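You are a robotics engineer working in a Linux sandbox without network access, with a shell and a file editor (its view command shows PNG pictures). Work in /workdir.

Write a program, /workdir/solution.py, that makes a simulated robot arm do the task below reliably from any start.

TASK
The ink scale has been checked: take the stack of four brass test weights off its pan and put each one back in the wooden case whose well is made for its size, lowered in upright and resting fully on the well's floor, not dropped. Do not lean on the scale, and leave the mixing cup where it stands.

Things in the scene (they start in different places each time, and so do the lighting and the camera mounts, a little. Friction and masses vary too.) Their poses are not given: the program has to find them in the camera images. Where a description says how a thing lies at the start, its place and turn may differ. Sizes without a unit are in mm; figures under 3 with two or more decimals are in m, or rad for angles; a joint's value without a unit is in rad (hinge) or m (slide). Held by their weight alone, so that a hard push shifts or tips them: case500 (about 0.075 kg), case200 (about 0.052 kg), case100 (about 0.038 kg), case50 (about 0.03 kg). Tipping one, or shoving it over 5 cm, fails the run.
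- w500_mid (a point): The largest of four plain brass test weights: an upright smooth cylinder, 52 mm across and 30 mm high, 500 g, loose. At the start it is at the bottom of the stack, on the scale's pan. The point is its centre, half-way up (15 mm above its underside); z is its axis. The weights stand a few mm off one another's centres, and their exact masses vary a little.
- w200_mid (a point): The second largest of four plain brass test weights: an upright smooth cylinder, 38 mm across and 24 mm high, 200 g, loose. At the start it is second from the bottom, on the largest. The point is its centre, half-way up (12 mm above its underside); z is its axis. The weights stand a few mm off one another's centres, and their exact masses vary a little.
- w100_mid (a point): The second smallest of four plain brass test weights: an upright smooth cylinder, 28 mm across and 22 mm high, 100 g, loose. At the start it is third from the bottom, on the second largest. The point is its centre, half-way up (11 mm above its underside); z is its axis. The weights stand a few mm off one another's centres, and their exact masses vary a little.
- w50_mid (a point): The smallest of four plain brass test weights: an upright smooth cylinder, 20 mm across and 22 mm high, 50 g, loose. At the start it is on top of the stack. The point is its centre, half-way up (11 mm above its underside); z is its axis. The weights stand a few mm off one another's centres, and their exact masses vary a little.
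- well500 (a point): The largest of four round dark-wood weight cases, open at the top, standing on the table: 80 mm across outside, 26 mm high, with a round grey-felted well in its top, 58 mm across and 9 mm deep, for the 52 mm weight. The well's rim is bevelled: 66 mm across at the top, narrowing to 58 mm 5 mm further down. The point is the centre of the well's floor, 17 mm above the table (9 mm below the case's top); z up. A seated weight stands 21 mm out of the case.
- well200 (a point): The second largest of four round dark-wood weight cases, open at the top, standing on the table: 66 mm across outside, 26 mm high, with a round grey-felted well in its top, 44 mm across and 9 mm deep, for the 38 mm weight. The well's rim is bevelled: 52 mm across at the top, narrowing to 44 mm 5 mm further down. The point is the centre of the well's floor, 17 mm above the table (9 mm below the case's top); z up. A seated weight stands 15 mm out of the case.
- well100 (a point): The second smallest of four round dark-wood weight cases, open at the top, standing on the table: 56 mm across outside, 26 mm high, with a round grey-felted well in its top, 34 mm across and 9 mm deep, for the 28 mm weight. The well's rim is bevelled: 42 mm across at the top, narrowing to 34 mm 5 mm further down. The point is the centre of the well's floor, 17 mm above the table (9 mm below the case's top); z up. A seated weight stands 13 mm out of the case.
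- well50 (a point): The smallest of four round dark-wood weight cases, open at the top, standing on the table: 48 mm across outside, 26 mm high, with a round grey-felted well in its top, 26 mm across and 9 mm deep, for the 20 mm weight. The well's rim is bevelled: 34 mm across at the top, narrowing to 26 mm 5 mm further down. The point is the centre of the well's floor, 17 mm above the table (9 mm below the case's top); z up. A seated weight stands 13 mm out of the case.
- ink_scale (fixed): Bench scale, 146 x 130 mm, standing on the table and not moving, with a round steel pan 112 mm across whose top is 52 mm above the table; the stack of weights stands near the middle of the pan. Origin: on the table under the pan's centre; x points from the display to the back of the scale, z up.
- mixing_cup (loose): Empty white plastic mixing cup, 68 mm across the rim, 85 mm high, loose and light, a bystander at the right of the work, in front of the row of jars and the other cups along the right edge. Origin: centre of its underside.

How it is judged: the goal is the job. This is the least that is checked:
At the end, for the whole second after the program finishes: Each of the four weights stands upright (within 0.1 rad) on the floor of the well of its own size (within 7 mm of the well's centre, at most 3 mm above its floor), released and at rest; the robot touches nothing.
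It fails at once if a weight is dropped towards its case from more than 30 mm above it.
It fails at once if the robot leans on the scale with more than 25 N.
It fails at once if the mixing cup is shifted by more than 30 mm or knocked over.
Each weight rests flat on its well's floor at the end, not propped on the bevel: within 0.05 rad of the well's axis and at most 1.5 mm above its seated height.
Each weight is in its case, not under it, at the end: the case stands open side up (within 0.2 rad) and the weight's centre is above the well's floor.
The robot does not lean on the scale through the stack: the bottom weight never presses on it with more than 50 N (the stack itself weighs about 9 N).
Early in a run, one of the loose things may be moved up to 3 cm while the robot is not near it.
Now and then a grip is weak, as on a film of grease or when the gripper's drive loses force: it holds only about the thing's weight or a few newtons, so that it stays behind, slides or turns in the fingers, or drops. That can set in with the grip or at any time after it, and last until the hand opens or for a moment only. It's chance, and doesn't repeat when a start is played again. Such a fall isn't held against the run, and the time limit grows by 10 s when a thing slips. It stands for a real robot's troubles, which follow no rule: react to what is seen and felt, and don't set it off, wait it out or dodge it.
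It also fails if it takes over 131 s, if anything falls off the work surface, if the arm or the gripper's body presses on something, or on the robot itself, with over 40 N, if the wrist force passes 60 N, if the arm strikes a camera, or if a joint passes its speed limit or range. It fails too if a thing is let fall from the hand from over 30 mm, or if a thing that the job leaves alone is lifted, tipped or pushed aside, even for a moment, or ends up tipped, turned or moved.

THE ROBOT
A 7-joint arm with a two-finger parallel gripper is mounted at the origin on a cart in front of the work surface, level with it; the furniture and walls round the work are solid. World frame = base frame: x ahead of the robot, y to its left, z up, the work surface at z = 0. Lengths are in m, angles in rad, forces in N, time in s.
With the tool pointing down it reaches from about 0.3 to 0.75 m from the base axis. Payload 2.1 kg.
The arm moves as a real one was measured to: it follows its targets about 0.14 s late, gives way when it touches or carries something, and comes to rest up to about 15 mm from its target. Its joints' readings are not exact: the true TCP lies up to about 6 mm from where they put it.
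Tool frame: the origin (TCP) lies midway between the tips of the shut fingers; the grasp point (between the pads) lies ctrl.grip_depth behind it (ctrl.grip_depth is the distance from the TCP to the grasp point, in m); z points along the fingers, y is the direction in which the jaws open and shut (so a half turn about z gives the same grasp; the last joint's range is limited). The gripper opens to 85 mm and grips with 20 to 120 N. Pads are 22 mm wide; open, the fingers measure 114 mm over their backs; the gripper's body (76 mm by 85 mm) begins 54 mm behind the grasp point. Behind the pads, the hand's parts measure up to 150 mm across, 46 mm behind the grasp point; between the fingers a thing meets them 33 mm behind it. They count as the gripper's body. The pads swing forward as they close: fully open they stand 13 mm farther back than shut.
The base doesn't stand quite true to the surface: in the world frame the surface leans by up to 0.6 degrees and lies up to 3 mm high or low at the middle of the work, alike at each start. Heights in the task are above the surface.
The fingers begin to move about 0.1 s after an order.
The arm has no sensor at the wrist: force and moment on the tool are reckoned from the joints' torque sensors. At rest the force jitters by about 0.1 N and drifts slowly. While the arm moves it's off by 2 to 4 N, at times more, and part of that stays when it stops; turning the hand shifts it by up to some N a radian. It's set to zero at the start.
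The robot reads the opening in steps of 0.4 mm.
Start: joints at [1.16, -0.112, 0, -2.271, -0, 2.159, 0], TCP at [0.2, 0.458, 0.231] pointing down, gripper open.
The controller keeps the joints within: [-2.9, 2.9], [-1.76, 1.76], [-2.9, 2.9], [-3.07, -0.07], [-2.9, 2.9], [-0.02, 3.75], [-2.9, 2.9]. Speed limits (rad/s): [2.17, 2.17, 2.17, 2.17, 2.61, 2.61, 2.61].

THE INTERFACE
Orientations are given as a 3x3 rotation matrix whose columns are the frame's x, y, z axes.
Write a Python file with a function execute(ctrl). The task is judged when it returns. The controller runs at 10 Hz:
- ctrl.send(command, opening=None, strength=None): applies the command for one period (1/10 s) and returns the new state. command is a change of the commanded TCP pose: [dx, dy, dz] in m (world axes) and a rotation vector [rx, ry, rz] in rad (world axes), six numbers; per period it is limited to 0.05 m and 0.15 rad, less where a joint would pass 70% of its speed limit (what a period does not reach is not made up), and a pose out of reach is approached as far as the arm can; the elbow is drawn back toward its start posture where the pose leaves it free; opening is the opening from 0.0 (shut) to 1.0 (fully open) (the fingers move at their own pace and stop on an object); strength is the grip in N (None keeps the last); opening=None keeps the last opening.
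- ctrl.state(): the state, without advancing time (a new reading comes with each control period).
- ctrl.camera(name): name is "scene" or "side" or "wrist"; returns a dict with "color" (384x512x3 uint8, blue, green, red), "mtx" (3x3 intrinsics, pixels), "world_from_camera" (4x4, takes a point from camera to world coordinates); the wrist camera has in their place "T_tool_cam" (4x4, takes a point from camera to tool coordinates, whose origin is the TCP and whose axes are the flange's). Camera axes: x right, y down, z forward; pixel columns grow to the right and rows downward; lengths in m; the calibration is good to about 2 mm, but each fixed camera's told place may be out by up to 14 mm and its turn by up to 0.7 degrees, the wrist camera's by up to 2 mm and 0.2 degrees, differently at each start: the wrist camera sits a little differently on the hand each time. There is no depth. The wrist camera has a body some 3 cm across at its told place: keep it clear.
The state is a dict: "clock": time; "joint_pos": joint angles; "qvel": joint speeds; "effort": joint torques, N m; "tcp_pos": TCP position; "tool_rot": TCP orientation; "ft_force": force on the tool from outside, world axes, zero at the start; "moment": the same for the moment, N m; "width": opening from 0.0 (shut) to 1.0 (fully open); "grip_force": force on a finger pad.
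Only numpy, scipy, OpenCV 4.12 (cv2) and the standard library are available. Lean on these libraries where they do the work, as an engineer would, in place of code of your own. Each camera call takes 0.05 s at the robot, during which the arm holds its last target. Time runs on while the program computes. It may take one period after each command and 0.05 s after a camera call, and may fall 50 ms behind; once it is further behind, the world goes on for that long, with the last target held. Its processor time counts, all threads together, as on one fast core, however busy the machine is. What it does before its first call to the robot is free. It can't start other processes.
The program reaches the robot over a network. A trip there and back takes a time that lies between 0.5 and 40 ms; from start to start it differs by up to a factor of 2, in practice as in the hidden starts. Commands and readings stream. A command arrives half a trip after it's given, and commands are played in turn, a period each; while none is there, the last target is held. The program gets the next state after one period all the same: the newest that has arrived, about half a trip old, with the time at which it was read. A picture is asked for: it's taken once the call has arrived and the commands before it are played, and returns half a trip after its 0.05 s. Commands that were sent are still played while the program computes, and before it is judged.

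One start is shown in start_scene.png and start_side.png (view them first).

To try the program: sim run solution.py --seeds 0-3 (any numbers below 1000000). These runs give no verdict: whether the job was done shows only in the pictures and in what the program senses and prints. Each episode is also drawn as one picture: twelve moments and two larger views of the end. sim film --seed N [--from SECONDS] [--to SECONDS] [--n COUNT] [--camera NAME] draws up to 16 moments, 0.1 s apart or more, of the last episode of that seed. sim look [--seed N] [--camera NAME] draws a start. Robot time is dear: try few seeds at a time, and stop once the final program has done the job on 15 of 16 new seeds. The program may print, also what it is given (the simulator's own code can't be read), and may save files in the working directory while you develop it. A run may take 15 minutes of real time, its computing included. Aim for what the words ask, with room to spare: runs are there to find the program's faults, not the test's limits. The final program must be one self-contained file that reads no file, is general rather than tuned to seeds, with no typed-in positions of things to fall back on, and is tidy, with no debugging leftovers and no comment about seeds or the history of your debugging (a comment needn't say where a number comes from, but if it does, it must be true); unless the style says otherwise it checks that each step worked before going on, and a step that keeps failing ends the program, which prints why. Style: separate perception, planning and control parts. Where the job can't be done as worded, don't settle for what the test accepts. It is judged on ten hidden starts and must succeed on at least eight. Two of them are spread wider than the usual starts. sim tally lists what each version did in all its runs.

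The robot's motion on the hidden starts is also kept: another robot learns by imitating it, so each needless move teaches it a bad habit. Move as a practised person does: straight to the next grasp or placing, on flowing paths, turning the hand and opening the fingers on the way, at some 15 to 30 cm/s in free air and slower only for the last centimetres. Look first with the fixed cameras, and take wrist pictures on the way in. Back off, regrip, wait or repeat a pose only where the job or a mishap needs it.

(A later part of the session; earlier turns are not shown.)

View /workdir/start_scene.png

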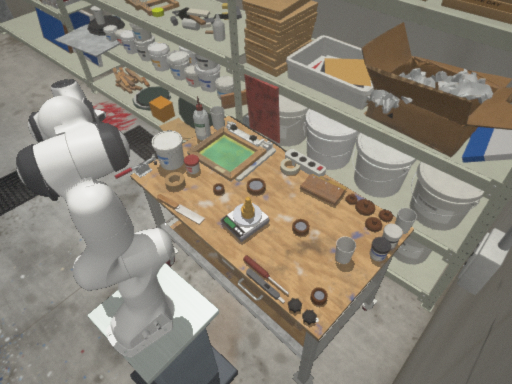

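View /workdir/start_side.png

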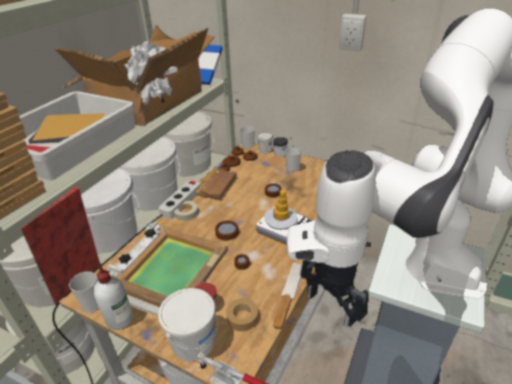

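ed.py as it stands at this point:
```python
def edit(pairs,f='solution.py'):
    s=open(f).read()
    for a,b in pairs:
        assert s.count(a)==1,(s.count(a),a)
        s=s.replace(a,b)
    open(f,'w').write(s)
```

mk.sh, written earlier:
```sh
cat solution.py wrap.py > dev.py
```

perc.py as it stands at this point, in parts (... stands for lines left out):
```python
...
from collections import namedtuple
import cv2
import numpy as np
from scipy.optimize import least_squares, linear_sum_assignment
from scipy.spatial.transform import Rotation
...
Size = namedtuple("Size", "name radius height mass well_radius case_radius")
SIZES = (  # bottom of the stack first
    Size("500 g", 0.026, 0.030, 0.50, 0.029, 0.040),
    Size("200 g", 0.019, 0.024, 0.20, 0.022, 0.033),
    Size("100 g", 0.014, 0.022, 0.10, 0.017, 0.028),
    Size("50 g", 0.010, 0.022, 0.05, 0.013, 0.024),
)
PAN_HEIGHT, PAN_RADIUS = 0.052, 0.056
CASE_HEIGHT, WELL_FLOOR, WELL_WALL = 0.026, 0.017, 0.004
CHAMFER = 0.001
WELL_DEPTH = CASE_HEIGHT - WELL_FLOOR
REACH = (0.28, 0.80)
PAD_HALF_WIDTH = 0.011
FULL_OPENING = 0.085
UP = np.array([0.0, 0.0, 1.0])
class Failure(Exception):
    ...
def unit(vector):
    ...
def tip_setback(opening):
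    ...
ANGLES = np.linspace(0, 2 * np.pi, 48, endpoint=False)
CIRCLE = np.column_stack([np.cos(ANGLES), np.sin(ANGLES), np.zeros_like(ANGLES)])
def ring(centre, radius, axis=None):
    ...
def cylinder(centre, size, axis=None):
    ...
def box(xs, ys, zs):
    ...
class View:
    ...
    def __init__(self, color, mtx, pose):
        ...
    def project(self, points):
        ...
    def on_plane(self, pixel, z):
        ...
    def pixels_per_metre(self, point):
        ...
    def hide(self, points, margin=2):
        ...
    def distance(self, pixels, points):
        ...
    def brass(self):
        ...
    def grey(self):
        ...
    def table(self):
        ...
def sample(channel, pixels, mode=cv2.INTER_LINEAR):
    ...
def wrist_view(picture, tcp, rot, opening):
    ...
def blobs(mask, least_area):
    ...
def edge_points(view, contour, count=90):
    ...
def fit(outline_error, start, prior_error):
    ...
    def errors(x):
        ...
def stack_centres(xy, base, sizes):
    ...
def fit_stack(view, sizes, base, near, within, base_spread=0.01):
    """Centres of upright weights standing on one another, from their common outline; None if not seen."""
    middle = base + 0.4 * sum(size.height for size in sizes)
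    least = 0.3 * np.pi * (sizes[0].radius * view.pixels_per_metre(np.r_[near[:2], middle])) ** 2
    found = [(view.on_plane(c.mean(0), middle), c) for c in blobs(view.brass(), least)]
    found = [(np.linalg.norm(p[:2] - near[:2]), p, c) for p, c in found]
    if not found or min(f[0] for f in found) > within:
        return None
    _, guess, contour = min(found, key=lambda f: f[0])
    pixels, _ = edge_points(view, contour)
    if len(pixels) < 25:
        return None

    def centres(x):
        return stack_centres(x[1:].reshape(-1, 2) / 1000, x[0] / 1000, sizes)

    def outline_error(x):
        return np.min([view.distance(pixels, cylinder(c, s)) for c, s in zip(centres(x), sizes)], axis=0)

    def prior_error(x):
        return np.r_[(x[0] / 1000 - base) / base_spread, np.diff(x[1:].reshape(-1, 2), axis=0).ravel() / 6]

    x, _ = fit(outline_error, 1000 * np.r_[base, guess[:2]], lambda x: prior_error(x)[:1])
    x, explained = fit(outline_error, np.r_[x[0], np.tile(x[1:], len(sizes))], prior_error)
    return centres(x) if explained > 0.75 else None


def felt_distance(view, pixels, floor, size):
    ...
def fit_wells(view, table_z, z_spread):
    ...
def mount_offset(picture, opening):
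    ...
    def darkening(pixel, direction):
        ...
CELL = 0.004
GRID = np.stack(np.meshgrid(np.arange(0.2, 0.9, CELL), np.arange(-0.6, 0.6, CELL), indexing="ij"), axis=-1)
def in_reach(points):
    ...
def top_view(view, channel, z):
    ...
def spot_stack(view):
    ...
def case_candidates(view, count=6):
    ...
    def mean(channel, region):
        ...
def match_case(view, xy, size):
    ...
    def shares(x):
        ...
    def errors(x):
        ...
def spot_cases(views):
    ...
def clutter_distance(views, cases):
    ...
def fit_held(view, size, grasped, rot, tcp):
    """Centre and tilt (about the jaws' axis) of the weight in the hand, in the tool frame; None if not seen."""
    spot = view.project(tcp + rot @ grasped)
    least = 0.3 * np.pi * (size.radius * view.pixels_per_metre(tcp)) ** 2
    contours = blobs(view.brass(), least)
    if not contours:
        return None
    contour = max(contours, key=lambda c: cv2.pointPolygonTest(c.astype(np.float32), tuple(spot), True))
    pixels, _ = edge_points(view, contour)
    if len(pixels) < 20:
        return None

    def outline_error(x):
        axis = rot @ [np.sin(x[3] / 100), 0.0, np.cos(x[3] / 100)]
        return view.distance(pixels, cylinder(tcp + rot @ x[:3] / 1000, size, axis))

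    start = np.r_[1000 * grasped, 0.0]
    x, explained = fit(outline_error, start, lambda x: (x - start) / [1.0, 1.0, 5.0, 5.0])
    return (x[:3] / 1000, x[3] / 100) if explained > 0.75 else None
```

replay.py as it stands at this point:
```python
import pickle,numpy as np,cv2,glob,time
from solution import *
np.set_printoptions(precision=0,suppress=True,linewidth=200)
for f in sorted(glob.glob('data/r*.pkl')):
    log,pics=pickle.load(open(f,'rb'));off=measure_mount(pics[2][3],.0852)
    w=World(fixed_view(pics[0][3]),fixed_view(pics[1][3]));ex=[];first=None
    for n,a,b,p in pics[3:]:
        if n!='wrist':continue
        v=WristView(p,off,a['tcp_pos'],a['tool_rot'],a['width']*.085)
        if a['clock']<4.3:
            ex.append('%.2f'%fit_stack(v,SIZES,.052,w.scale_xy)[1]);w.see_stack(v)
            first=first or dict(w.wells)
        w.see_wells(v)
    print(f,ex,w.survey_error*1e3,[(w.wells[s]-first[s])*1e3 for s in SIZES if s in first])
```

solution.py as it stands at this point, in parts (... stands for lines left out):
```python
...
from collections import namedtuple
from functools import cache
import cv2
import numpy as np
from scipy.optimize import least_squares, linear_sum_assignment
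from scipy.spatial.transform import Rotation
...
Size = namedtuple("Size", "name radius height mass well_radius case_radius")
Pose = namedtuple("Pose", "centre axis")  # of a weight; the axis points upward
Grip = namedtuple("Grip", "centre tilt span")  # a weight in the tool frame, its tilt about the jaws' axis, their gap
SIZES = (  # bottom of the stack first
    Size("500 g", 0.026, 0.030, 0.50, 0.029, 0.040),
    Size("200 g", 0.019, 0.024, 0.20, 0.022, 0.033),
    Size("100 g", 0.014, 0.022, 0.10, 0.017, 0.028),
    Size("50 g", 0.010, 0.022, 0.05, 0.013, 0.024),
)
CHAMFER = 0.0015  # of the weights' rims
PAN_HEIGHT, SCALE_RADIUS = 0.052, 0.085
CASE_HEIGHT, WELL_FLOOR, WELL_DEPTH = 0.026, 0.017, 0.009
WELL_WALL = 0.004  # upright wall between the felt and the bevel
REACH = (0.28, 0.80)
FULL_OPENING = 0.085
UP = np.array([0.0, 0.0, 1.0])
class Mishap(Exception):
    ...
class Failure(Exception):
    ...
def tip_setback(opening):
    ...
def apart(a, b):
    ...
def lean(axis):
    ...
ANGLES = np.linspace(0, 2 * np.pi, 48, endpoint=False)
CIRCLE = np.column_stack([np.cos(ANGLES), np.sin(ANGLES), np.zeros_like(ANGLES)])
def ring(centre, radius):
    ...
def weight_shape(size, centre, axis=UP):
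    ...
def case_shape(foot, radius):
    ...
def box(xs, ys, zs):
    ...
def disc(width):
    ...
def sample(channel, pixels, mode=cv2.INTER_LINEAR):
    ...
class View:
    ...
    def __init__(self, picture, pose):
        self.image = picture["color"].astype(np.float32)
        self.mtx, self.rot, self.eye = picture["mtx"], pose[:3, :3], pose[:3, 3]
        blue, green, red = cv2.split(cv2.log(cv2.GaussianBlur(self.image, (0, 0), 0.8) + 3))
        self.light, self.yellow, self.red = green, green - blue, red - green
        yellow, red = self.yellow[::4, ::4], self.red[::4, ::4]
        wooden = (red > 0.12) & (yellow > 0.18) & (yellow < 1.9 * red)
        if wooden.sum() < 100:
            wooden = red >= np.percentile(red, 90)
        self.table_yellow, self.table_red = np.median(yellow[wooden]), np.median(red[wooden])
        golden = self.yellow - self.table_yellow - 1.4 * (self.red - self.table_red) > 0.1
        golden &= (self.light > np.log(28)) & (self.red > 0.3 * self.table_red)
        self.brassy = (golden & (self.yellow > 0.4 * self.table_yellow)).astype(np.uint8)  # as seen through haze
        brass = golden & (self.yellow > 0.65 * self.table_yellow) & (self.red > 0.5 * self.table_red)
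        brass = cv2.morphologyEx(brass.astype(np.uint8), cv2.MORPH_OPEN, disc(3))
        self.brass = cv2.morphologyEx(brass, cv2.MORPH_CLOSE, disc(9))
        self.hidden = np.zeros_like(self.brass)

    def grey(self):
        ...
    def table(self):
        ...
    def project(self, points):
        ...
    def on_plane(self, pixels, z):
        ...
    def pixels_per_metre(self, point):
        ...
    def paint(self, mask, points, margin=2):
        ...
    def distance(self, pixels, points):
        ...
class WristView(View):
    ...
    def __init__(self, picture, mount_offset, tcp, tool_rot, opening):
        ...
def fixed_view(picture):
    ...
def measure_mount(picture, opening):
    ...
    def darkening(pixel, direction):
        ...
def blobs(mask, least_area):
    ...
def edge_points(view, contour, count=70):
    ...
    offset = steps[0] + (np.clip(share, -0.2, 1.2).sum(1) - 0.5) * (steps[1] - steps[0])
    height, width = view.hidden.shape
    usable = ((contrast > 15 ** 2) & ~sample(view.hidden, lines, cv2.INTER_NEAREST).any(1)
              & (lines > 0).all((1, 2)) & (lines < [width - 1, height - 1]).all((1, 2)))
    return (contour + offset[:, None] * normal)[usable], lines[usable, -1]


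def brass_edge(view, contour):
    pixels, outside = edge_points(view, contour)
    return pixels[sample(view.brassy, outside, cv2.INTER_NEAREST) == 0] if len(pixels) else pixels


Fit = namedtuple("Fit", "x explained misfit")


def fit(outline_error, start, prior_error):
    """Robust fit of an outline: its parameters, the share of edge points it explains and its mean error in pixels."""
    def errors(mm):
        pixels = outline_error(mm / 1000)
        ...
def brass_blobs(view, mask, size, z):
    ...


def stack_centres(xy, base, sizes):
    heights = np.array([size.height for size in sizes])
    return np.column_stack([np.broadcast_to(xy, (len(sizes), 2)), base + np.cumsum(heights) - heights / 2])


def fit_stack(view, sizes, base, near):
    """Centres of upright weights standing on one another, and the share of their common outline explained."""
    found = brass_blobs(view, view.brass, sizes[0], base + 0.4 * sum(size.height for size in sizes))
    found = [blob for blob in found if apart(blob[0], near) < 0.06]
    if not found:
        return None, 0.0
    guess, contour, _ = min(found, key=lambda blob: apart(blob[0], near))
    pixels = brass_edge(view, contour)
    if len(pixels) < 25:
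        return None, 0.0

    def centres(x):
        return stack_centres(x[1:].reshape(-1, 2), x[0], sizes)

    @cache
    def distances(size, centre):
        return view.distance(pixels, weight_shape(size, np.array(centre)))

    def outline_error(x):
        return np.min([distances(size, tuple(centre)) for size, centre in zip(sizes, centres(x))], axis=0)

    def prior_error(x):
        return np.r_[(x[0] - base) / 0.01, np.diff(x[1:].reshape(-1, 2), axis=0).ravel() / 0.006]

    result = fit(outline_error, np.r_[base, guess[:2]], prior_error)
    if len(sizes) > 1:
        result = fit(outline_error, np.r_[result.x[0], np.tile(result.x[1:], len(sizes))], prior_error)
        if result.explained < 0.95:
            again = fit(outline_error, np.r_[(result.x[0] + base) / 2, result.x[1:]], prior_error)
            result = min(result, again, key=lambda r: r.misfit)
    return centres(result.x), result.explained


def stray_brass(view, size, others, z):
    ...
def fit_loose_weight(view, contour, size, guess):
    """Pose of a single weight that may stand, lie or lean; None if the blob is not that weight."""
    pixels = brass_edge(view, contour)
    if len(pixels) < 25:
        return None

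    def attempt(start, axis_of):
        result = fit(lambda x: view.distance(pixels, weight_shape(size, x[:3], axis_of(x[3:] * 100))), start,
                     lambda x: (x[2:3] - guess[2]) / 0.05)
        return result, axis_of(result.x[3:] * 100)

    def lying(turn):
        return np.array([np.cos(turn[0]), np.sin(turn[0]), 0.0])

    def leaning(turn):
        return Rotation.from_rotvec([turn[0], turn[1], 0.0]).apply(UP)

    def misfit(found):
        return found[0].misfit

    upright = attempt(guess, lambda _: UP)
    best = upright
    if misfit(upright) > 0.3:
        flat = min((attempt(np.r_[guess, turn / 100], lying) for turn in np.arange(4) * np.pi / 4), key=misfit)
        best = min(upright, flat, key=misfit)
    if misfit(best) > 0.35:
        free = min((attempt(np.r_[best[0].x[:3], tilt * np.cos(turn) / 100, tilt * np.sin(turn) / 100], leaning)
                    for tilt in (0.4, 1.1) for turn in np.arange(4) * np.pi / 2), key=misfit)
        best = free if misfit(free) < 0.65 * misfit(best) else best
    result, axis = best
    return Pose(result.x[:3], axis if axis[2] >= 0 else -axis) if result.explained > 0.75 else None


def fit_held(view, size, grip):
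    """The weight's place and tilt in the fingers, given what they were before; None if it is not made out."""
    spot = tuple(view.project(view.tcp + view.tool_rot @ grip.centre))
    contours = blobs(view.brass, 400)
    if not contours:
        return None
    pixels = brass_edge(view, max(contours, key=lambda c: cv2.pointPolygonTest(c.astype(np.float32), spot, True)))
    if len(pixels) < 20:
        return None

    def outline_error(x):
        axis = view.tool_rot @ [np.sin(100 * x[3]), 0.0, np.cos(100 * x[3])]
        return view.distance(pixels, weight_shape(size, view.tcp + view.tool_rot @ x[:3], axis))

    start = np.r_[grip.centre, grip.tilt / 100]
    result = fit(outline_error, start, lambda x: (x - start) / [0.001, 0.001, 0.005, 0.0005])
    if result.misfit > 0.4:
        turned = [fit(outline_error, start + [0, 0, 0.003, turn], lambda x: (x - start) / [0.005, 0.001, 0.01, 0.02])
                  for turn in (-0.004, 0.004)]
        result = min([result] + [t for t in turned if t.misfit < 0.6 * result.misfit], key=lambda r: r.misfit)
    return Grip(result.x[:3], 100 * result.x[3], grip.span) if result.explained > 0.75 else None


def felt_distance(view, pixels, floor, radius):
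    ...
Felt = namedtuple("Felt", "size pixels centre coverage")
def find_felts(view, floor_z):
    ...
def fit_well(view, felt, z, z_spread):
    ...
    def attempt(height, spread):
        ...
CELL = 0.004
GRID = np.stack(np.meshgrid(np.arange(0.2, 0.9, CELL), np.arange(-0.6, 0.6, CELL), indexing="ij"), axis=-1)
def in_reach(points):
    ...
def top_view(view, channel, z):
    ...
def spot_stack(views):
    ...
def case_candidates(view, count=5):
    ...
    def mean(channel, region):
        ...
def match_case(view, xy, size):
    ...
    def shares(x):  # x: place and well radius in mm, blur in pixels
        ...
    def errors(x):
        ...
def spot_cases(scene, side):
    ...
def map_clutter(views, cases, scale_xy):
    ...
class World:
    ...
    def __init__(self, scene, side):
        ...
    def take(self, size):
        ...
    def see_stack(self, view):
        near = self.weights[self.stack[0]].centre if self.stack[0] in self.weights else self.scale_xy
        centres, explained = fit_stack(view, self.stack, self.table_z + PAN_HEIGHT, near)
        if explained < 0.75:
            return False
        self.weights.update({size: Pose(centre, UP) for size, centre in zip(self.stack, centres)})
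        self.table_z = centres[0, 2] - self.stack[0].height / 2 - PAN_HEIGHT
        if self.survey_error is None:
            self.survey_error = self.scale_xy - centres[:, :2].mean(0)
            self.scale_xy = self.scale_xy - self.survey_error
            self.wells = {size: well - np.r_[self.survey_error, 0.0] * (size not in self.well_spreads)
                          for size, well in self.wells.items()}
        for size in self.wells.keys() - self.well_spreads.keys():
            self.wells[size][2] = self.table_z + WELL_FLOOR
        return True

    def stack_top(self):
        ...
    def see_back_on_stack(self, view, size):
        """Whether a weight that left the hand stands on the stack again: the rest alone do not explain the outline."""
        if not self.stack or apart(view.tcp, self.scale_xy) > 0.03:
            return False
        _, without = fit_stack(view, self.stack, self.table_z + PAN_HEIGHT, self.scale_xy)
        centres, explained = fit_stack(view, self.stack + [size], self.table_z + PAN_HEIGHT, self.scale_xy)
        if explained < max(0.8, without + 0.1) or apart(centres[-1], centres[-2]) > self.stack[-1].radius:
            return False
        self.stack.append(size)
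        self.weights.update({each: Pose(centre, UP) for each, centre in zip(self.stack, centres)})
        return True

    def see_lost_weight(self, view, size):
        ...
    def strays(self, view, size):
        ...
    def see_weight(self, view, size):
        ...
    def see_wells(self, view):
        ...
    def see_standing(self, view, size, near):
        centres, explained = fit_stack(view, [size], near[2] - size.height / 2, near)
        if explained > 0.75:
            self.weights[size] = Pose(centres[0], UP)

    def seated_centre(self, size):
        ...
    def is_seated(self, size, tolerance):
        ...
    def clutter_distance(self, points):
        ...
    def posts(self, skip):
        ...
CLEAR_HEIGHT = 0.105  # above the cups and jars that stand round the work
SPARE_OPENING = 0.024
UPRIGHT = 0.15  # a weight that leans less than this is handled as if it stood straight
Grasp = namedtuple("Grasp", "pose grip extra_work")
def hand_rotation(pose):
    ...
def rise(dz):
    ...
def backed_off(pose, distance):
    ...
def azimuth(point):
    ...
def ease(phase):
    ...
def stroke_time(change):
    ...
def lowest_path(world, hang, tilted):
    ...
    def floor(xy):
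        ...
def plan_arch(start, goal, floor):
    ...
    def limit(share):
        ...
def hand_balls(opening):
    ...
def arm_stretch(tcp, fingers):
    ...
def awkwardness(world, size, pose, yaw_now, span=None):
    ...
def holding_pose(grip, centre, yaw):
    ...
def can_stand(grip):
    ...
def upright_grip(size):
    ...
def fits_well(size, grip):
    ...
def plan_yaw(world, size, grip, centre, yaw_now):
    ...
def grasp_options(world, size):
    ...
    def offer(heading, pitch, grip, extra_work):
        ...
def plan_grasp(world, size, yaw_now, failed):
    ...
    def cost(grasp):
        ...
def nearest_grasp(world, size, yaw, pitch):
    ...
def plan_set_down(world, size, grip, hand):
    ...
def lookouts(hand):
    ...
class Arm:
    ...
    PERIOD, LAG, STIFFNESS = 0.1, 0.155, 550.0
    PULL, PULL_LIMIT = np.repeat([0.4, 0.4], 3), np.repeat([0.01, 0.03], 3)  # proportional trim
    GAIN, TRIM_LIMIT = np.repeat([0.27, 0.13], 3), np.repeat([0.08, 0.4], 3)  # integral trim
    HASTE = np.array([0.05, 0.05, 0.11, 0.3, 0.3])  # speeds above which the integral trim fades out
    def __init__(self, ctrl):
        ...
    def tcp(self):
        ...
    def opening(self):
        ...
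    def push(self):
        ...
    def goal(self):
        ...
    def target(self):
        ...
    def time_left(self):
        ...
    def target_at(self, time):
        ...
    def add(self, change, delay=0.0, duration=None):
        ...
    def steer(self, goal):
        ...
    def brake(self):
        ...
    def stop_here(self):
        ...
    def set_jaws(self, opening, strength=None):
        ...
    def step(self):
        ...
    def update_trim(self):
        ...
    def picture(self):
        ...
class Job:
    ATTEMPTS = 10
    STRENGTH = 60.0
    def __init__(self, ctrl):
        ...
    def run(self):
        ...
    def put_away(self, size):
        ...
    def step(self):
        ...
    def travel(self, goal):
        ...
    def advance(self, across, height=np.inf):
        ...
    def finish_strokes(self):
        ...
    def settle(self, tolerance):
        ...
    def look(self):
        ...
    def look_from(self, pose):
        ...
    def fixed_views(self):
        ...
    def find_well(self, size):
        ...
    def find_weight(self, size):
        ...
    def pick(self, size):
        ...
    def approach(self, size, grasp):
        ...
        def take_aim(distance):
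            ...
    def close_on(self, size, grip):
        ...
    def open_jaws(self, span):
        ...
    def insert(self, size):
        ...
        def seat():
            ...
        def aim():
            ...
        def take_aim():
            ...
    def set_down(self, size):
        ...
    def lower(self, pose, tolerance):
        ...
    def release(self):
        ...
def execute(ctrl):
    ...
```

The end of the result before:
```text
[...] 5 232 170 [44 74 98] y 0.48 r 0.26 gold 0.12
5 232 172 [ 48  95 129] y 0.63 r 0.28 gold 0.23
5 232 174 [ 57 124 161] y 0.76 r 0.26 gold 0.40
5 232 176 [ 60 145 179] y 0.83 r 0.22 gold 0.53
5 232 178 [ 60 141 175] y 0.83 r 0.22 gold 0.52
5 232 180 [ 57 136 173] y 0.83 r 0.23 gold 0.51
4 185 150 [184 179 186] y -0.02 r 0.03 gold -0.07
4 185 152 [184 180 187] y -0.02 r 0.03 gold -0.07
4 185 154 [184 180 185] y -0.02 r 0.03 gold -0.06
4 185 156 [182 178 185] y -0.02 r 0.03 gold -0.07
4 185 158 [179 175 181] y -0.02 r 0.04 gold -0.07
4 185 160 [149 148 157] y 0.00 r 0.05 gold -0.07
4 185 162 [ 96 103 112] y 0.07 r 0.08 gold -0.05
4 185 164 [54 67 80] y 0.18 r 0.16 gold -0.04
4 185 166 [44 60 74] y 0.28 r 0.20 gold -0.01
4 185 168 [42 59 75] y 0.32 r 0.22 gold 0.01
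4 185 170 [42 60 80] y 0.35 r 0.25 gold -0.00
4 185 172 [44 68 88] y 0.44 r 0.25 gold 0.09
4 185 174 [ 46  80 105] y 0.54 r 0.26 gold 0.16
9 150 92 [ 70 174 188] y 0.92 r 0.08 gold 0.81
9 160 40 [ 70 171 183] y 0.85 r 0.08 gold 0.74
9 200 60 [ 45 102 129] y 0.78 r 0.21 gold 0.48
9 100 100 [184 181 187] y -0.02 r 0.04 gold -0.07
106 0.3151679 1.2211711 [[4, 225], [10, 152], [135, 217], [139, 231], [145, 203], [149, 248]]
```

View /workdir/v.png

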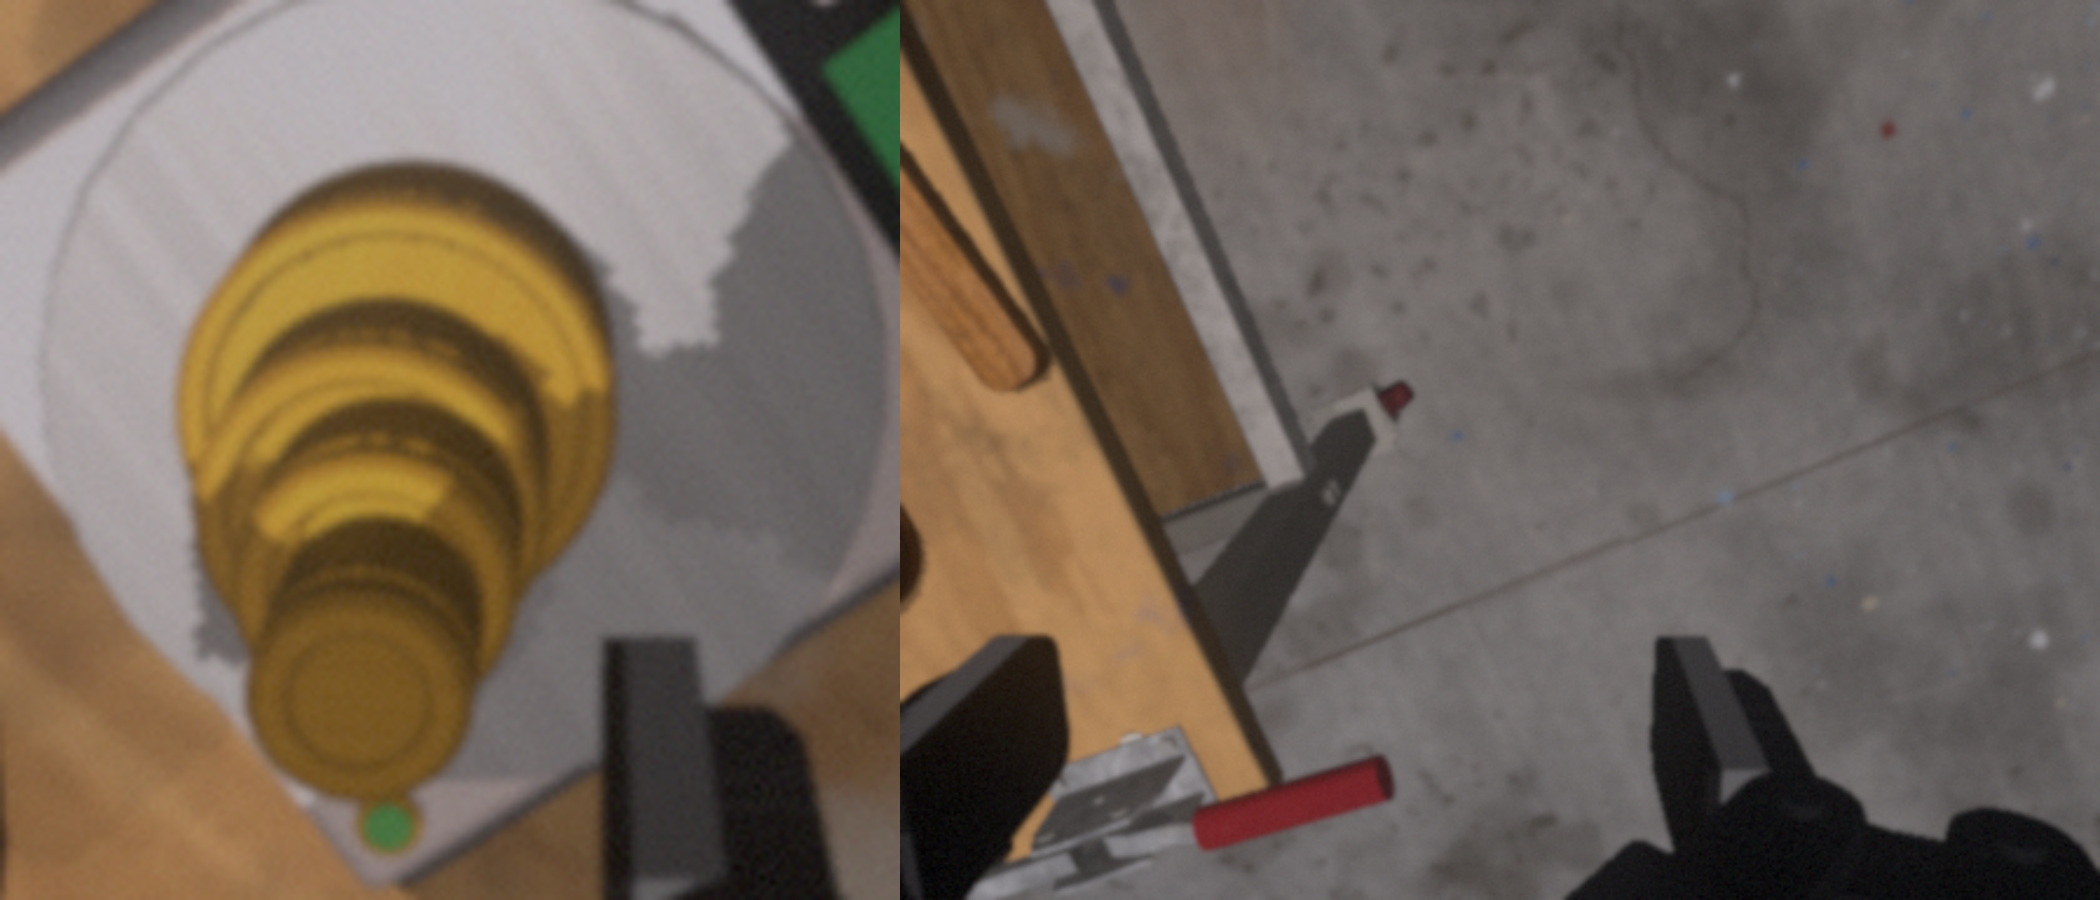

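```bash
cd /workdir; python3 - <<'E'
from ed import edit
s=open('solution.py').read()
def between(a,b,new):
    global s
    i=s.index(a);j=s.index(b,i);s=s[:i]+new+s[j:]
between("        golden = self.yellow -","        brass = cv2.morphologyEx(brass.astype",'''        golden = self.yellow - self.table_yellow - 1.4 * (self.red - self.table_red) > 0.1
        clipped = red_level > np.percentile(red_level[::4, ::4], 99.9) - 0.06  # too bright for their red to count
        brass = golden & (self.light > np.log(28)) & np.where(
            clipped, (self.yellow > self.table_yellow + 0.15) & (self.red > 0.01),
            (self.yellow > 0.65 * self.table_yellow) & (self.red > 0.4 * self.table_red))
''')
between("def brass_edge(","Fit = namedtuple(","")
between("def fit_stack(","    def centres(x):",'''def brass_on_pan(view, foot):
    """The brass mask, with whatever is not grey round a foot on the pan: haze fades a weight's shaded side."""
    pan = np.zeros_like(view.brass)
    view.paint(pan, ring(foot, 0.036))
    bare = pan > view.brass
    if not bare.any():
        return view.brass
    tinted = bare & (view.yellow > np.percentile(view.yellow[bare], 30) + 0.14) & (view.red > 0.05)
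    return cv2.morphologyEx(view.brass | tinted, cv2.MORPH_OPEN, disc(5))


def fit_stack(view, sizes, base, near, on_pan=True):
    """Centres of upright weights standing on one another, and the share of their common outline explained."""
    def nearest_blob(mask):
        found = brass_blobs(view, mask, sizes[0], base + 0.4 * sum(size.height for size in sizes))
        return min((blob for blob in found if apart(blob[0], near) < 0.06), key=lambda b: apart(b[0], near), default=None)

    blob = nearest_blob(view.brass)
    if blob and on_pan:
        blob = nearest_blob(brass_on_pan(view, np.r_[blob[0][:2], base]))
    if blob is None:
        return None, 0.0
    guess, pixels = blob[0], edge_points(view, blob[1])[0]
    if len(pixels) < 25:
        return None, 0.0

''')
open('solution.py','w').write(s)
edit([
("        blue, green, red = cv2.split(cv2.log(cv2.GaussianBlur(self.image, (0, 0), 0.8) + 3))\n        self.light, self.yellow, self.red = green, green - blue, red - green\n",
"        blue_level, self.light, red_level = cv2.split(cv2.log(cv2.GaussianBlur(self.image, (0, 0), 0.8) + 3))\n        self.yellow, self.red = self.light - blue_level, red_level - self.light\n"),
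("pixels = brass_edge(view, contour)","pixels, _ = edge_points(view, contour)"),
("pixels = brass_edge(view, max(","pixels, _ = edge_points(view, max("),
("near[2] - size.height / 2, near)","near[2] - size.height / 2, near, on_pan=False)"),
])
E
cat > stress.py <<'E'
import pickle,numpy as np,cv2,glob,sys,collections
from solution import *
from multiprocessing import Pool
np.set_printoptions(precision=1,suppress=True,linewidth=200)
def spoil(p,rng,mode):
    im=p['color'].astype('f')
    if mode=='haze':
        c=np.array([210,235])+rng.normal(0,35,2);r=rng.uniform(35,80);Y,X=np.mgrid[:384,:512]
        al=(rng.uniform(.3,.55)*np.exp(-((X-c[0])**2+(Y-c[1])**2)/(2*r*r)))[...,None].astype('f')
        im=im*(1-al)+al*cv2.resize(cv2.GaussianBlur(im[::4,::4],(0,0),5),(512,384))
    if mode=='bright':
        w=np.percentile(im[...,2],99.5);im=np.minimum(im*rng.uniform(1.1,1.4),w)
    if mode=='tint': im=im*rng.uniform(.92,1.08,3)*rng.uniform(.55,1)+rng.normal(0,1.5,im.shape)
    return dict(p,color=np.clip(im,0,255).astype('u1'))
def one(f):
    log,pics=pickle.load(open(f,'rb'));off=measure_mount(pics[2][3],.0852);rng=np.random.default_rng(0);out=[]
    xy=spot_stack([fixed_view(pics[0][3])]);n=4
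    for name,a,b,p in pics[3:]:
        if name!='wrist' or a['tool_rot'][2,2]>-.99:continue
        w=a['width']*.085;mk=lambda q:WristView(q,off,a['tcp_pos'],a['tool_rot'],w)
        held=a['grip_force']>5;sz=min(SIZES,key=lambda s:abs(2*s.radius+(-.002 if held else .022)-w));k=SIZES.index(sz)
        tasks={}
        if held:
            def h(v): g=fit_held(v,sz,upright_grip(sz));return (None if g is None else g.centre),1
            def we(v):
                r=[fit_well(v,x,.021,.003) for x in find_felts(v,.021) if x.size==sz and apart(x.centre,v.tcp)<.06];return (r[0][0] if r and r[0] else None),1
            tasks={'held':h,'well':we}
        elif apart(a['tcp_pos'],xy)<.05 and a['tcp_pos'][2]<.19:
            def st(v): c,e=fit_stack(v,SIZES[:k+1],.054,xy);return (None if c is None or e<.5 else c[-1]),e
            tasks={'stack':st}
        elif a['tcp_pos'][2]<.075 and abs(w-2*sz.radius-.02)<.0015:
            def rl(v): c,e=fit_stack(v,[sz],.021,a['tcp_pos'],False);return (None if c is None or e<.5 else c[-1]),e
            tasks={'release':rl}
        if not tasks: continue
        vs={m:mk(spoil(p,rng,m)) for m in ('clean','haze','bright','tint')}
        for t,fn in tasks.items():
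            ref,e0=fn(vs['clean']);out.append((t,'clean',None if ref is None else np.zeros(3),e0,f,a['clock']))
            if ref is not None:
                for m in ('haze','bright','tint'):
                    r,e=fn(vs[m]);out.append((t,m,None if r is None else r-ref,e,f,a['clock']))
    return out
if __name__=='__main__':
    R=sum(Pool(4).map(one,sorted(glob.glob('data/r*.pkl'))),[]);G=collections.defaultdict(list)
    for r in R:G[r[:2]].append(r)
    for k in sorted(G):
        g=G[k];d=np.array([r[2] for r in g if r[2] is not None])*1e3;e=np.array([r[3] for r in g]);xy=np.hypot(d[:,0],d[:,1])
        print(k,len(g),'fail',len(g)-len(d),'e<.75',(e<.75).sum(),'xy 50/95/max',np.percentile(xy,[50,95,100]),'z',np.percentile(abs(d[:,2]),[50,95,100]))
    print([(r[0],r[4][6:11],round(r[5],1),round(r[3],2)) for r in R if r[1]=='clean' and r[0]!='well' and (r[2] is None or r[3]<.8)])
E
time OMP_NUM_THREADS=1 python3 stress.py
```

```text
('held', 'bright') 158 fail 1 e<.75 0 xy 50/95/max [0.  0.1 0.2] z [0.1 0.2 0.4]
('held', 'clean') 158 fail 0 e<.75 0 xy 50/95/max [0. 0. 0.] z [0. 0. 0.]
('held', 'haze') 158 fail 0 e<.75 0 xy 50/95/max [0.  0.2 0.9] z [0.1 0.5 1.1]
('held', 'tint') 158 fail 21 e<.75 0 xy 50/95/max [0.  0.2 0.8] z [0.  0.4 2.2]
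('release', 'bright') 42 fail 0 e<.75 0 xy 50/95/max [0.  0.1 0.1] z [0.1 0.3 0.4]
('release', 'clean') 42 fail 0 e<.75 0 xy 50/95/max [0. 0. 0.] z [0. 0. 0.]
('release', 'haze') 42 fail 0 e<.75 0 xy 50/95/max [0.  0.2 0.3] z [0.1 0.5 0.7]
('release', 'tint') 42 fail 0 e<.75 0 xy 50/95/max [0.  0.1 0.2] z [0.  0.2 0.6]
('stack', 'bright') 93 fail 1 e<.75 2 xy 50/95/max [0.  1.3 7.4] z [ 0.1  1.8 13. ]
('stack', 'clean') 93 fail 0 e<.75 0 xy 50/95/max [0. 0. 0.] z [0. 0. 0.]
('stack', 'haze') 93 fail 0 e<.75 0 xy 50/95/max [0.1 0.4 2.2] z [0.2 0.8 1.3]
('stack', 'tint') 93 fail 0 e<.75 0 xy 50/95/max [0.  0.2 0.8] z [0.1 0.3 1. ]
('well', 'bright') 108 fail 0 e<.75 0 xy 50/95/max [0.  0.  0.1] z [0.  0.1 0.3]
('well', 'clean') 158 fail 50 e<.75 0 xy 50/95/max [0. 0. 0.] z [0. 0. 0.]
('well', 'haze') 108 fail 2 e<.75 0 xy 50/95/max [0.  0.1 0.3] z [0.1 0.3 0.7]
('well', 'tint') 108 fail 5 e<.75 0 xy 50/95/max [0.  0.2 0.4] z [0.1 0.4 1.4]
[('stack', '79432', 26.2, np.float64(0.79))]

real	0m17.311s
user	0m47.847s
sys	0m1.359s
```

```bash
cd /workdir; python3 - <<'E'
from ed import edit
edit([
("""        wooden = (red > 0.12) & (yellow > 0.18) & (yellow < 1.9 * red)
        if wooden.sum() < 100:
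            wooden = red >= np.percentile(red, 90)
""","""        wooden = red + yellow >= min(0.4, np.percentile(red + yellow, 90))
"""),
])
E
OMP_NUM_THREADS=1 python3 stress.py; cat > stress2.py <<'E'
from stress import *
def sp(p,rng,mode,xy):
    if mode!='haze': return spoil(p,rng,mode)
    v=fixed_view(p);c=v.project(np.r_[xy,.02])+rng.normal(0,15,2);im=p['color'].astype('f');r=rng.uniform(25,60);Y,X=np.mgrid[:384,:512]
    al=(rng.uniform(.3,.55)*np.exp(-((X-c[0])**2+(Y-c[1])**2)/(2*r*r)))[...,None].astype('f')
    return dict(p,color=(im*(1-al)+al*cv2.resize(cv2.GaussianBlur(im[::4,::4],(0,0),5),(512,384))).astype('u1'))
def one(f):
    log,pics=pickle.load(open(f,'rb'));rng=np.random.default_rng(1);out=[]
    w=World(fixed_view(pics[0][3]),fixed_view(pics[1][3]))
    if len(w.wells)<4: out.append((f,'clean',len(w.wells)))
    for m in ('haze','haze','haze','bright','bright','tint','tint'):
        xy=[w.scale_xy,*[x[:2] for x in w.wells.values()]][rng.integers(5)]
        try: u=World(fixed_view(sp(pics[0][3],rng,m,xy)),fixed_view(spoil(pics[1][3],rng,m)))
        except Failure: out.append((f,m,'nostack'));continue
        bad=[(s.name,s in u.wells) for s in w.wells if s not in u.wells or apart(u.wells[s],w.wells[s])>.03]
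        if bad or apart(u.scale_xy,w.scale_xy)>.012: out.append((f,m,bad,apart(u.scale_xy,w.scale_xy).round(3)))
    return out
if __name__=='__main__':
    fs=sorted(glob.glob('data/r*.pkl'));print(len(fs)*7)
    for r in sum(Pool(4).map(one,fs),[]):print(r)
E
OMP_NUM_THREADS=1 python3 stress2.py
```

```text
('held', 'bright') 158 fail 1 e<.75 0 xy 50/95/max [0.  0.2 0.3] z [0.1 0.3 0.8]
('held', 'clean') 158 fail 0 e<.75 0 xy 50/95/max [0. 0. 0.] z [0. 0. 0.]
('held', 'haze') 158 fail 0 e<.75 0 xy 50/95/max [0.1 0.2 0.9] z [0.1 0.4 1.1]
('held', 'tint') 158 fail 0 e<.75 0 xy 50/95/max [0.  0.1 0.8] z [0.  0.2 0.9]
('release', 'bright') 42 fail 0 e<.75 0 xy 50/95/max [0.  0.2 0.2] z [0.1 0.3 0.5]
('release', 'clean') 42 fail 0 e<.75 0 xy 50/95/max [0. 0. 0.] z [0. 0. 0.]
('release', 'haze') 42 fail 0 e<.75 0 xy 50/95/max [0.  0.2 0.3] z [0.1 0.5 0.8]
('release', 'tint') 42 fail 0 e<.75 0 xy 50/95/max [0.  0.1 0.1] z [0.1 0.2 0.2]
('stack', 'bright') 93 fail 1 e<.75 2 xy 50/95/max [0.1 1.3 7.6] z [ 0.1  1.7 13.1]
('stack', 'clean') 93 fail 0 e<.75 0 xy 50/95/max [0. 0. 0.] z [0. 0. 0.]
('stack', 'haze') 93 fail 0 e<.75 0 xy 50/95/max [0.1 0.4 2.8] z [0.2 0.8 1.3]
('stack', 'tint') 93 fail 0 e<.75 0 xy 50/95/max [0.  0.2 1.3] z [0.  0.3 1. ]
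('well', 'bright') 108 fail 0 e<.75 0 xy 50/95/max [0.  0.1 0.1] z [0.  0.1 0.4]
('well', 'clean') 158 fail 50 e<.75 0 xy 50/95/max [0. 0. 0.] z [0. 0. 0.]
('well', 'haze') 108 fail 2 e<.75 0 xy 50/95/max [0.  0.1 0.3] z [0.1 0.3 0.7]
('well', 'tint') 108 fail 3 e<.75 0 xy 50/95/max [0.  0.1 0.2] z [0.1 0.3 0.8]
[('stack', '79432', 26.2, np.float64(0.79))]
105
```

```bash
cd /workdir; python3 - <<'E'
from ed import edit
edit([
("        if explained < 0.75:\n            return False","        if explained < 0.65:\n            return False"),
("max(0.8, without + 0.1)","max(0.65, without + 0.1)"),
("        if explained > 0.75:\n            self.weights[size] = Pose(centres[0], UP)","        if explained > 0.65:\n            self.weights[size] = Pose(centres[0], UP)"),
])
E
sh mk.sh; sim run dev.py --seeds 15,100-106 2>&1 | grep -v "well False\|weak\|firm/gone\|drawn"
```

```text
seed 15: ran (34.49 s, 0.39 s of it while the program computed)
  peaks (forces smoothed over 0.04 s; joint_speed as a share of its limit): {'wrist_N': 11.19, 'joint_speed': 0.37}
  printed:
    0.5 mount [ 0.  -2.2  1.2] stack [478.1  47.4] 500 g [ 489.2 -167.9] 50 g [ 552.  -239.6] 100 g [621.6  -3.5] 200 g [446.2 415.8]
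    4.4 GRASP 50 g ([-0.3 -0.   1.8] t 0.00) err [-0.5  0.3 -0.7] yaw/pitch [0.5 0. ]
    8.3 LOWERED off [0.7 0.2 0.3] ([-0.7 -0.   1.3] t -0.01) push 8.5 grip 59
    8.9 RELEASED [1.4 0.1 2.7]
    12.4 GRASP 100 g ([ 0.2 -0.   1.6] t 0.00) err [ 0.2  0.  -0.9] yaw/pitch [0.1 0. ]
    15.6 LOWERED off [ 0.7 -0.1 -4.1] ([0.4 0.1 0.8] t -0.01) push 5.9 grip 59
    16.2 RELEASED [ 1.3 -0.3 -2.1]
    17.2   weight 200 g False ([481.1  45.9  97.2] ax [0. 0. 1.]) tcp [528.   33.9 132.3]
    19.1 GRASP 200 g ([ 0.8  0.  -1.3] t 0.00) err [ 0.9 -0.1  0. ] yaw/pitch [0.3 0. ]
    24.4 LOWERED off [ 0.5  0.6 -0.6] ([ 0.7  0.  -2.4] t 0.01) push 7.0 grip 61
    25.1 RELEASED [1.3 0.9 1.1]
    28.6 GRASP 500 g ([ 1.1  0.  -5.4] t 0.00) err [ 1.1 -0.3 -1.1] yaw/pitch [0.1 0. ]
    32.2 LOWERED off [ 1.5  0.1 -1.4] ([ 0.9  0.2 -6.3] t 0.03) push 6.8 grip 64
    32.9 RELEASED [2.1 0.1 0.2]
    All four weights are in their cases.
    log 86683
seed 100: ran (39.84 s, 0.55 s of it while the program computed)
  peaks (forces smoothed over 0.04 s; joint_speed as a share of its limit): {'wrist_N': 10.4, 'joint_speed': 0.49}
  printed:
    0.5 mount [-1.4 -0.6  0.1] stack [508.8  24.9] 500 g [ 535.4 -226.1] 200 g [711.6  55.9] 50 g [ 663.4 -164.4] 100 g [465.2 271.8]
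    4.5 GRASP 50 g ([-1.1 -0.   1.6] t 0.00) err [-1.4  0.  -0.5] yaw/pitch [0.7 0. ]
    8.2 LOWERED off [0.1 0.5 1.3] ([-1.8 -0.3  3.2] t -0.03) push 5.6 grip 59
    8.9 RELEASED [0.9 0.2 3.9]
    12.0 GRASP 100 g ([-0.2  0.   1.3] t 0.00) err [-0.1 -0.6 -0.7] yaw/pitch [0.3 0. ]
    15.7 LOWERED off [ 0.2 -1.2  0.3] ([-1.  -0.2 -0.8] t 0.01) push 4.9 grip 59
    16.4 RELEASED [ 0.9 -1.1  2.5]
    17.8   weight 200 g False ([496.6  23.9  97.1] ax [0. 0. 1.]) tcp [491.   52.7 135.3]
    19.5 GRASP 200 g ([-1.1 -0.   0.7] t 0.00) err [-1.1  0.1 -2. ] yaw/pitch [0.2 0. ]
    23.0 LOWERED off [ 0.5  0.2 -1.6] ([-1.7  0.  -0.6] t 0.01) push 6.7 grip 60
    23.6 RELEASED [ 1.   0.3 -0.4]
    26.6 GRASP 500 g ([-0.9  0.  -4.4] t 0.00) err [-0.9 -0.1 -2.1] yaw/pitch [0. 0.]
    30.5 LOWERED off [ 1.   0.4 -6.5] ([-0.8  0.2 -5.4] t -0.03) push 4.8 grip 65
    31.1 RELEASED [ 1.2  0.5 -4.5]
    500 g weight: it is not seen standing in its well
    31.6   back on stack False
    31.6   weight 500 g True ([ 526.1 -225.5   38.3] ax [0. 0. 1.]) tcp [ 532.1 -226.3  108.8]
    31.6   plan [ 526.1 -225.5   31.8 -804.9    0. ] ([-0.  -0.  -6.5] t 0.00) 0.052
    33.4   weight 500 g True ([ 525.7 -225.8   37. ] ax [0. 0. 1.]) tcp [ 521.8 -225.    80.3]
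    34.8 GRASP 500 g ([-0.5  0.  -3.8] t 0.00) err [-1.  -0.2 -2.6] yaw/pitch [-0.8  0. ]
    37.6 LOWERED off [ 0.4 -0.3 -4.9] ([-0.8  0.1 -5. ] t 0.00) push 5.5 grip 64
    38.2 RELEASED [ 0.8 -0.4 -2.7]
    All four weights are in their cases.
    log 53347
seed 101: ran (33.98 s, 0.33 s of it while the program computed)
  peaks (forces smoothed over 0.04 s; joint_speed as a share of its limit): {'wrist_N': 11.05, 'joint_speed': 0.44}
  printed:
    0.4 mount [-1.1 -0.1  0.9] stack [472.9   5.2] 200 g [ 512.6 -368.1] 500 g [ 669.6 -182.9] 100 g [497.1 297.7] 50 g [583.8 116.9]
    4.6 GRASP 50 g ([-0.7 -0.   1.4] t 0.00) err [-1.1  0.1 -0.2] yaw/pitch [0.8 0. ]
    7.8 LOWERED off [0.8 0.9 0.3] ([-1.4  0.1  0.1] t -0.03) push 6.1 grip 59
    8.4 RELEASED [1.3 1.  0.5]
    11.4 GRASP 100 g ([0.3 0.  1.3] t 0.00) err [ 0.2  0.2 -0.7] yaw/pitch [0.8 0. ]
    15.2 LOWERED off [ 1.3 -0.5  0.7] ([-0.5  0.2 -0.5] t -0.01) push 6.6 grip 59
    15.9 RELEASED [ 2.4 -0.2  0.1]
    19.1 GRASP 200 g ([ 1.   0.  -1.5] t 0.00) err [ 1.  -0.1  0.1] yaw/pitch [0.2 0. ]
    23.6 LOWERED off [ 1.3 -0.5  0.7] ([ 1.   0.1 -2. ] t 0.00) push 5.6 grip 61
    24.3 RELEASED [ 1.5 -0.6  0.5]
    28.0 GRASP 500 g ([-0.1 -0.  -4.3] t 0.00) err [-0.1  0.3 -2.1] yaw/pitch [-0.2  0. ]
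    31.7 LOWERED off [-0.2 -0.3  1.1] ([-0.2  0.3 -4.7] t -0.01) push 2.7 grip 65
    32.4 RELEASED [-0.  -0.4  1.2]
    All four weights are in their cases.
    log 58317
seed 102: ran (30.78 s, 0.33 s of it while the program computed)
  peaks (forces smoothed over 0.04 s; joint_speed as a share of its limit): {'wrist_N': 12.14, 'joint_speed': 0.43}
  printed:
    0.5 mount [ 0.4 -0.6 -2.3] stack [453.7  33.3] 50 g [ 431.9 -207.1] 200 g [ 522.9 -112.5] 100 g [439.3 299. ] 500 g [643.3  84.5]
    4.4 GRASP 50 g ([-1.  -0.   1.7] t 0.00) err [-1.1  0.  -0.5] yaw/pitch [0.4 0. ]
    7.8 LOWERED off [ 1.1  0.1 -1.3] ([-1.5 -0.1  0.7] t -0.03) push 7.4 grip 59
    8.4 RELEASED [ 1.1  0.  -0.1]
    11.2 GRASP 100 g ([0.4 0.  1.1] t 0.00) err [ 0.6 -0.3 -0.4] yaw/pitch [0.4 0. ]
    14.8 LOWERED off [ 1.6 -0.3  0.3] ([-0.1  0.2 -0.1] t -0.00) push 6.2 grip 59
    15.5 RELEASED [ 2.3 -0.1  1.5]
    18.6 GRASP 200 g ([ 1.   0.  -1.4] t 0.00) err [1.  0.2 0.1] yaw/pitch [0.2 0. ]
    21.8 LOWERED off [ 0.6  0.5 -0.2] ([ 1.   0.1 -2.1] t -0.00) push 5.3 grip 61
    22.5 RELEASED [0.7 0.6 0.1]
    25.2 GRASP 500 g ([ 0.2  0.  -5.4] t 0.00) err [ 0.2 -0.2 -1.1] yaw/pitch [0. 0.]
    28.5 LOWERED off [ 0.4 -0.2  0. ] ([ 0.2  0.3 -5.9] t -0.02) push 4.9 grip 65
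    29.2 RELEASED [ 0.4 -0.2 -0.1]
    All four weights are in their cases.
    log 71704
seed 103: ran (31.18 s, 0.33 s of it while the program computed)
  peaks (forces smoothed over 0.04 s; joint_speed as a share of its limit): {'wrist_N': 10.19, 'joint_speed': 0.48}
  printed:
    0.5 mount [-1.   0.4 -0.1] stack [463.1 -49. ] 100 g [ 391.2 -381.9] 200 g [441.7 150.5] 500 g [ 667.5 -142.2] 50 g [575.9 -75.4]
    4.7 GRASP 50 g ([-1.2 -0.   1.4] t 0.00) err [-1.2  0.3 -0.2] yaw/pitch [0.1 0. ]
    8.0 LOWERED off [ 1.4  1.2 -1.6] ([-1.6 -0.1  1.3] t -0.02) push 4.7 grip 59
    8.7 RELEASED [ 1.7  1.2 -0.5]
    11.0 GRASP 100 g ([0.2 0.  0.2] t 0.00) err [ 0.2 -0.3  0.5] yaw/pitch [-0.1  0. ]
    14.8 LOWERED off [ 0.5  0.4 -0.3] ([-0.1 -0.  -0.5] t -0.01) push 3.9 grip 33
    15.5 RELEASED [0.8 0.1 0.5]
    18.6 GRASP 200 g ([ 0.4  0.  -0.4] t 0.00) err [ 0.4 -0.3 -0.9] yaw/pitch [-0.1  0. ]
    22.0 LOWERED off [1.7 0.1 0.6] ([ 0.3  0.1 -1. ] t -0.01) push 4.6 grip 61
    22.7 RELEASED [2.2 0.3 1.1]
    25.4 GRASP 500 g ([ 0.   0.  -4.7] t 0.00) err [-0.  -0.1 -1.8] yaw/pitch [-0.1  0. ]
    28.9 LOWERED off [1.  0.3 1.8] ([-0.2 -0.1 -5.1] t 0.00) push 5.1 grip 64
    29.6 RELEASED [1.2 0.2 1.6]
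    All four weights are in their cases.
    log 80729
seed 104: ran (32.7 s, 0.36 s of it while the program computed)
  peaks (forces smoothed over 0.04 s; joint_speed as a share of its limit): {'wrist_N': 10.86, 'joint_speed': 0.47}
  printed:
    0.5 mount [-1.1 -1.   0.4] stack [476.7  38.5] 100 g [ 484.7 -335.5] 500 g [ 597.  -132.2] 200 g [682.6 -26.8] 50 g [430.3 304. ]
    4.5 GRASP 50 g ([-0.3 -0.   1.7] t 0.00) err [-1.2  0.2 -0.6] yaw/pitch [1.1 0. ]
    8.1 LOWERED off [0.2 0.5 0.9] ([-0.8 -0.1  1.6] t -0.03) push 5.1 grip 59
    8.8 RELEASED [0.7 0.8 1.8]
    11.7 GRASP 100 g ([-0.1 -0.   0.9] t 0.00) err [-0.2  1.2 -0.3] yaw/pitch [0.1 0. ]
    15.8 LOWERED off [1.2 0.4 0.8] ([-0.7 -0.4 -0. ] t 0.02) push 4.7 grip 59
    16.5 RELEASED [ 1.9 -0.2  0.1]
    20.1 GRASP 200 g ([ 0.8 -0.  -1.1] t 0.00) err [ 0.8  0.2 -0.2] yaw/pitch [-0.1  0. ]
    23.4 LOWERED off [ 0.4 -0.4  1.6] ([ 0.7 -0.1  4.7] t 0.00) push 5.2 grip 60
    24.1 RELEASED [ 0.6 -0.5  1.4]
    26.9 GRASP 500 g ([ 0.  -0.  -5.1] t 0.00) err [ 0.   0.1 -1.3] yaw/pitch [0.1 0. ]
    30.4 LOWERED off [1.  0.2 0.6] ([ 0.  -0.  -5.4] t -0.00) push 5.8 grip 65
    31.1 RELEASED [1.2 0.2 0.4]
    All four weights are in their cases.
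    log 66303
seed 105: ran (33.34 s, 0.29 s of it while the program computed)
  peaks (forces smoothed over 0.04 s; joint_speed as a share of its limit): {'wrist_N': 9.82, 'joint_speed': 0.52}
  printed:
    0.5 mount [0.1 1.4 0.3] stack [468.1  79.9] 100 g [ 666.6 -255.6] 50 g [ 549.4 -204.9] 200 g [713.   73.7] 500 g [491.4 328.1]
    4.2 GRASP 50 g ([-1.  -0.   1.8] t 0.00) err [-1.2  0.  -0.7] yaw/pitch [0.5 0. ]
    7.8 LOWERED off [ 1.7  1.1 -1.1] ([-1.6 -0.   0.8] t -0.02) push 6.5 grip 59
    8.4 RELEASED [ 2.1  1.  -0.4]
    11.8 GRASP 100 g ([ 0.3 -0.   1.1] t 0.00) err [ 0.4  0.1 -0.4] yaw/pitch [-0.1  0. ]
    15.8 LOWERED off [ 1.3  0.4 -1.3] ([ 0.   0.1 -0.1] t -0.01) push 4.4 grip 59
    16.4 RELEASED [ 1.7  0.2 -0.5]
    20.1 GRASP 200 g ([ 0.1  0.  -0.4] t 0.00) err [ 0.1 -0.3 -1. ] yaw/pitch [-0.1  0. ]
    23.6 LOWERED off [ 0.5 -0.1  1.1] ([ 0.1  0.2 -1.1] t -0.01) push 4.8 grip 61
    24.2 RELEASED [ 0.6 -0.2  2.6]
    27.3 GRASP 500 g ([-0.3 -0.  -4.7] t 0.00) err [-0.5  0.1 -1.8] yaw/pitch [0.5 0. ]
    31.1 LOWERED off [ 1.2  0.  -0. ] ([-0.1  0.2 -5.9] t -0.03) push 4.7 grip 65
    31.7 RELEASED [ 1.5 -0.   0.1]
    All four weights are in their cases.
    log 62989
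seed 106: ran (31.02 s, 0.38 s of it while the program computed)
  peaks (forces smoothed over 0.04 s; joint_speed as a share of its limit): {'wrist_N': 11.97, 'joint_speed': 0.45}
  printed:
    0.5 mount [-0.  -0.1  0.6] stack [447.8  83.3] 200 g [ 558.8 -120.4] 100 g [496.2 313.7] 500 g [648.8  67.3] 50 g [ 508.4 -225.4]
    4.2 GRASP 50 g ([-0.8 -0.   1.8] t 0.00) err [-1.   0.1 -0.7] yaw/pitch [0.6 0. ]
    7.6 LOWERED off [0.9 1.7 2.5] ([-1.1 -0.   1.3] t -0.02) push 5.7 grip 59
    8.3 RELEASED [1.9 1.5 2. ]
    11.4 GRASP 100 g ([0.5 0.  0.5] t 0.00) err [ 0.9 -0.4  0.1] yaw/pitch [0.6 0. ]
    14.8 LOWERED off [ 0.7 -0.3  1.6] ([ 0.2  0.1 -0.5] t -0.02) push 4.9 grip 59
    15.4 RELEASED [ 1.4 -0.3  1.1]
    18.2 GRASP 200 g ([ 1.2 -0.  -1.5] t 0.00) err [1.1 0.3 0.2] yaw/pitch [0.2 0. ]
    21.7 LOWERED off [1.3 0.8 0.6] ([ 1.9  0.3 -1. ] t -0.02) push 6.3 grip 61
    22.3 RELEASED [1.5 0.9 0.4]
    25.3 GRASP 500 g ([-0.2  0.  -5.1] t 0.00) err [-0.2 -0.4 -1.4] yaw/pitch [0.2 0. ]
    28.8 LOWERED off [ 0.2 -0.1  0.2] ([-0.1  0.2 -5.2] t -0.01) push 5.6 grip 64
    29.4 RELEASED [ 0.2 -0.1  0.3]
    All four weights are in their cases.
    log 45974
8 run
```

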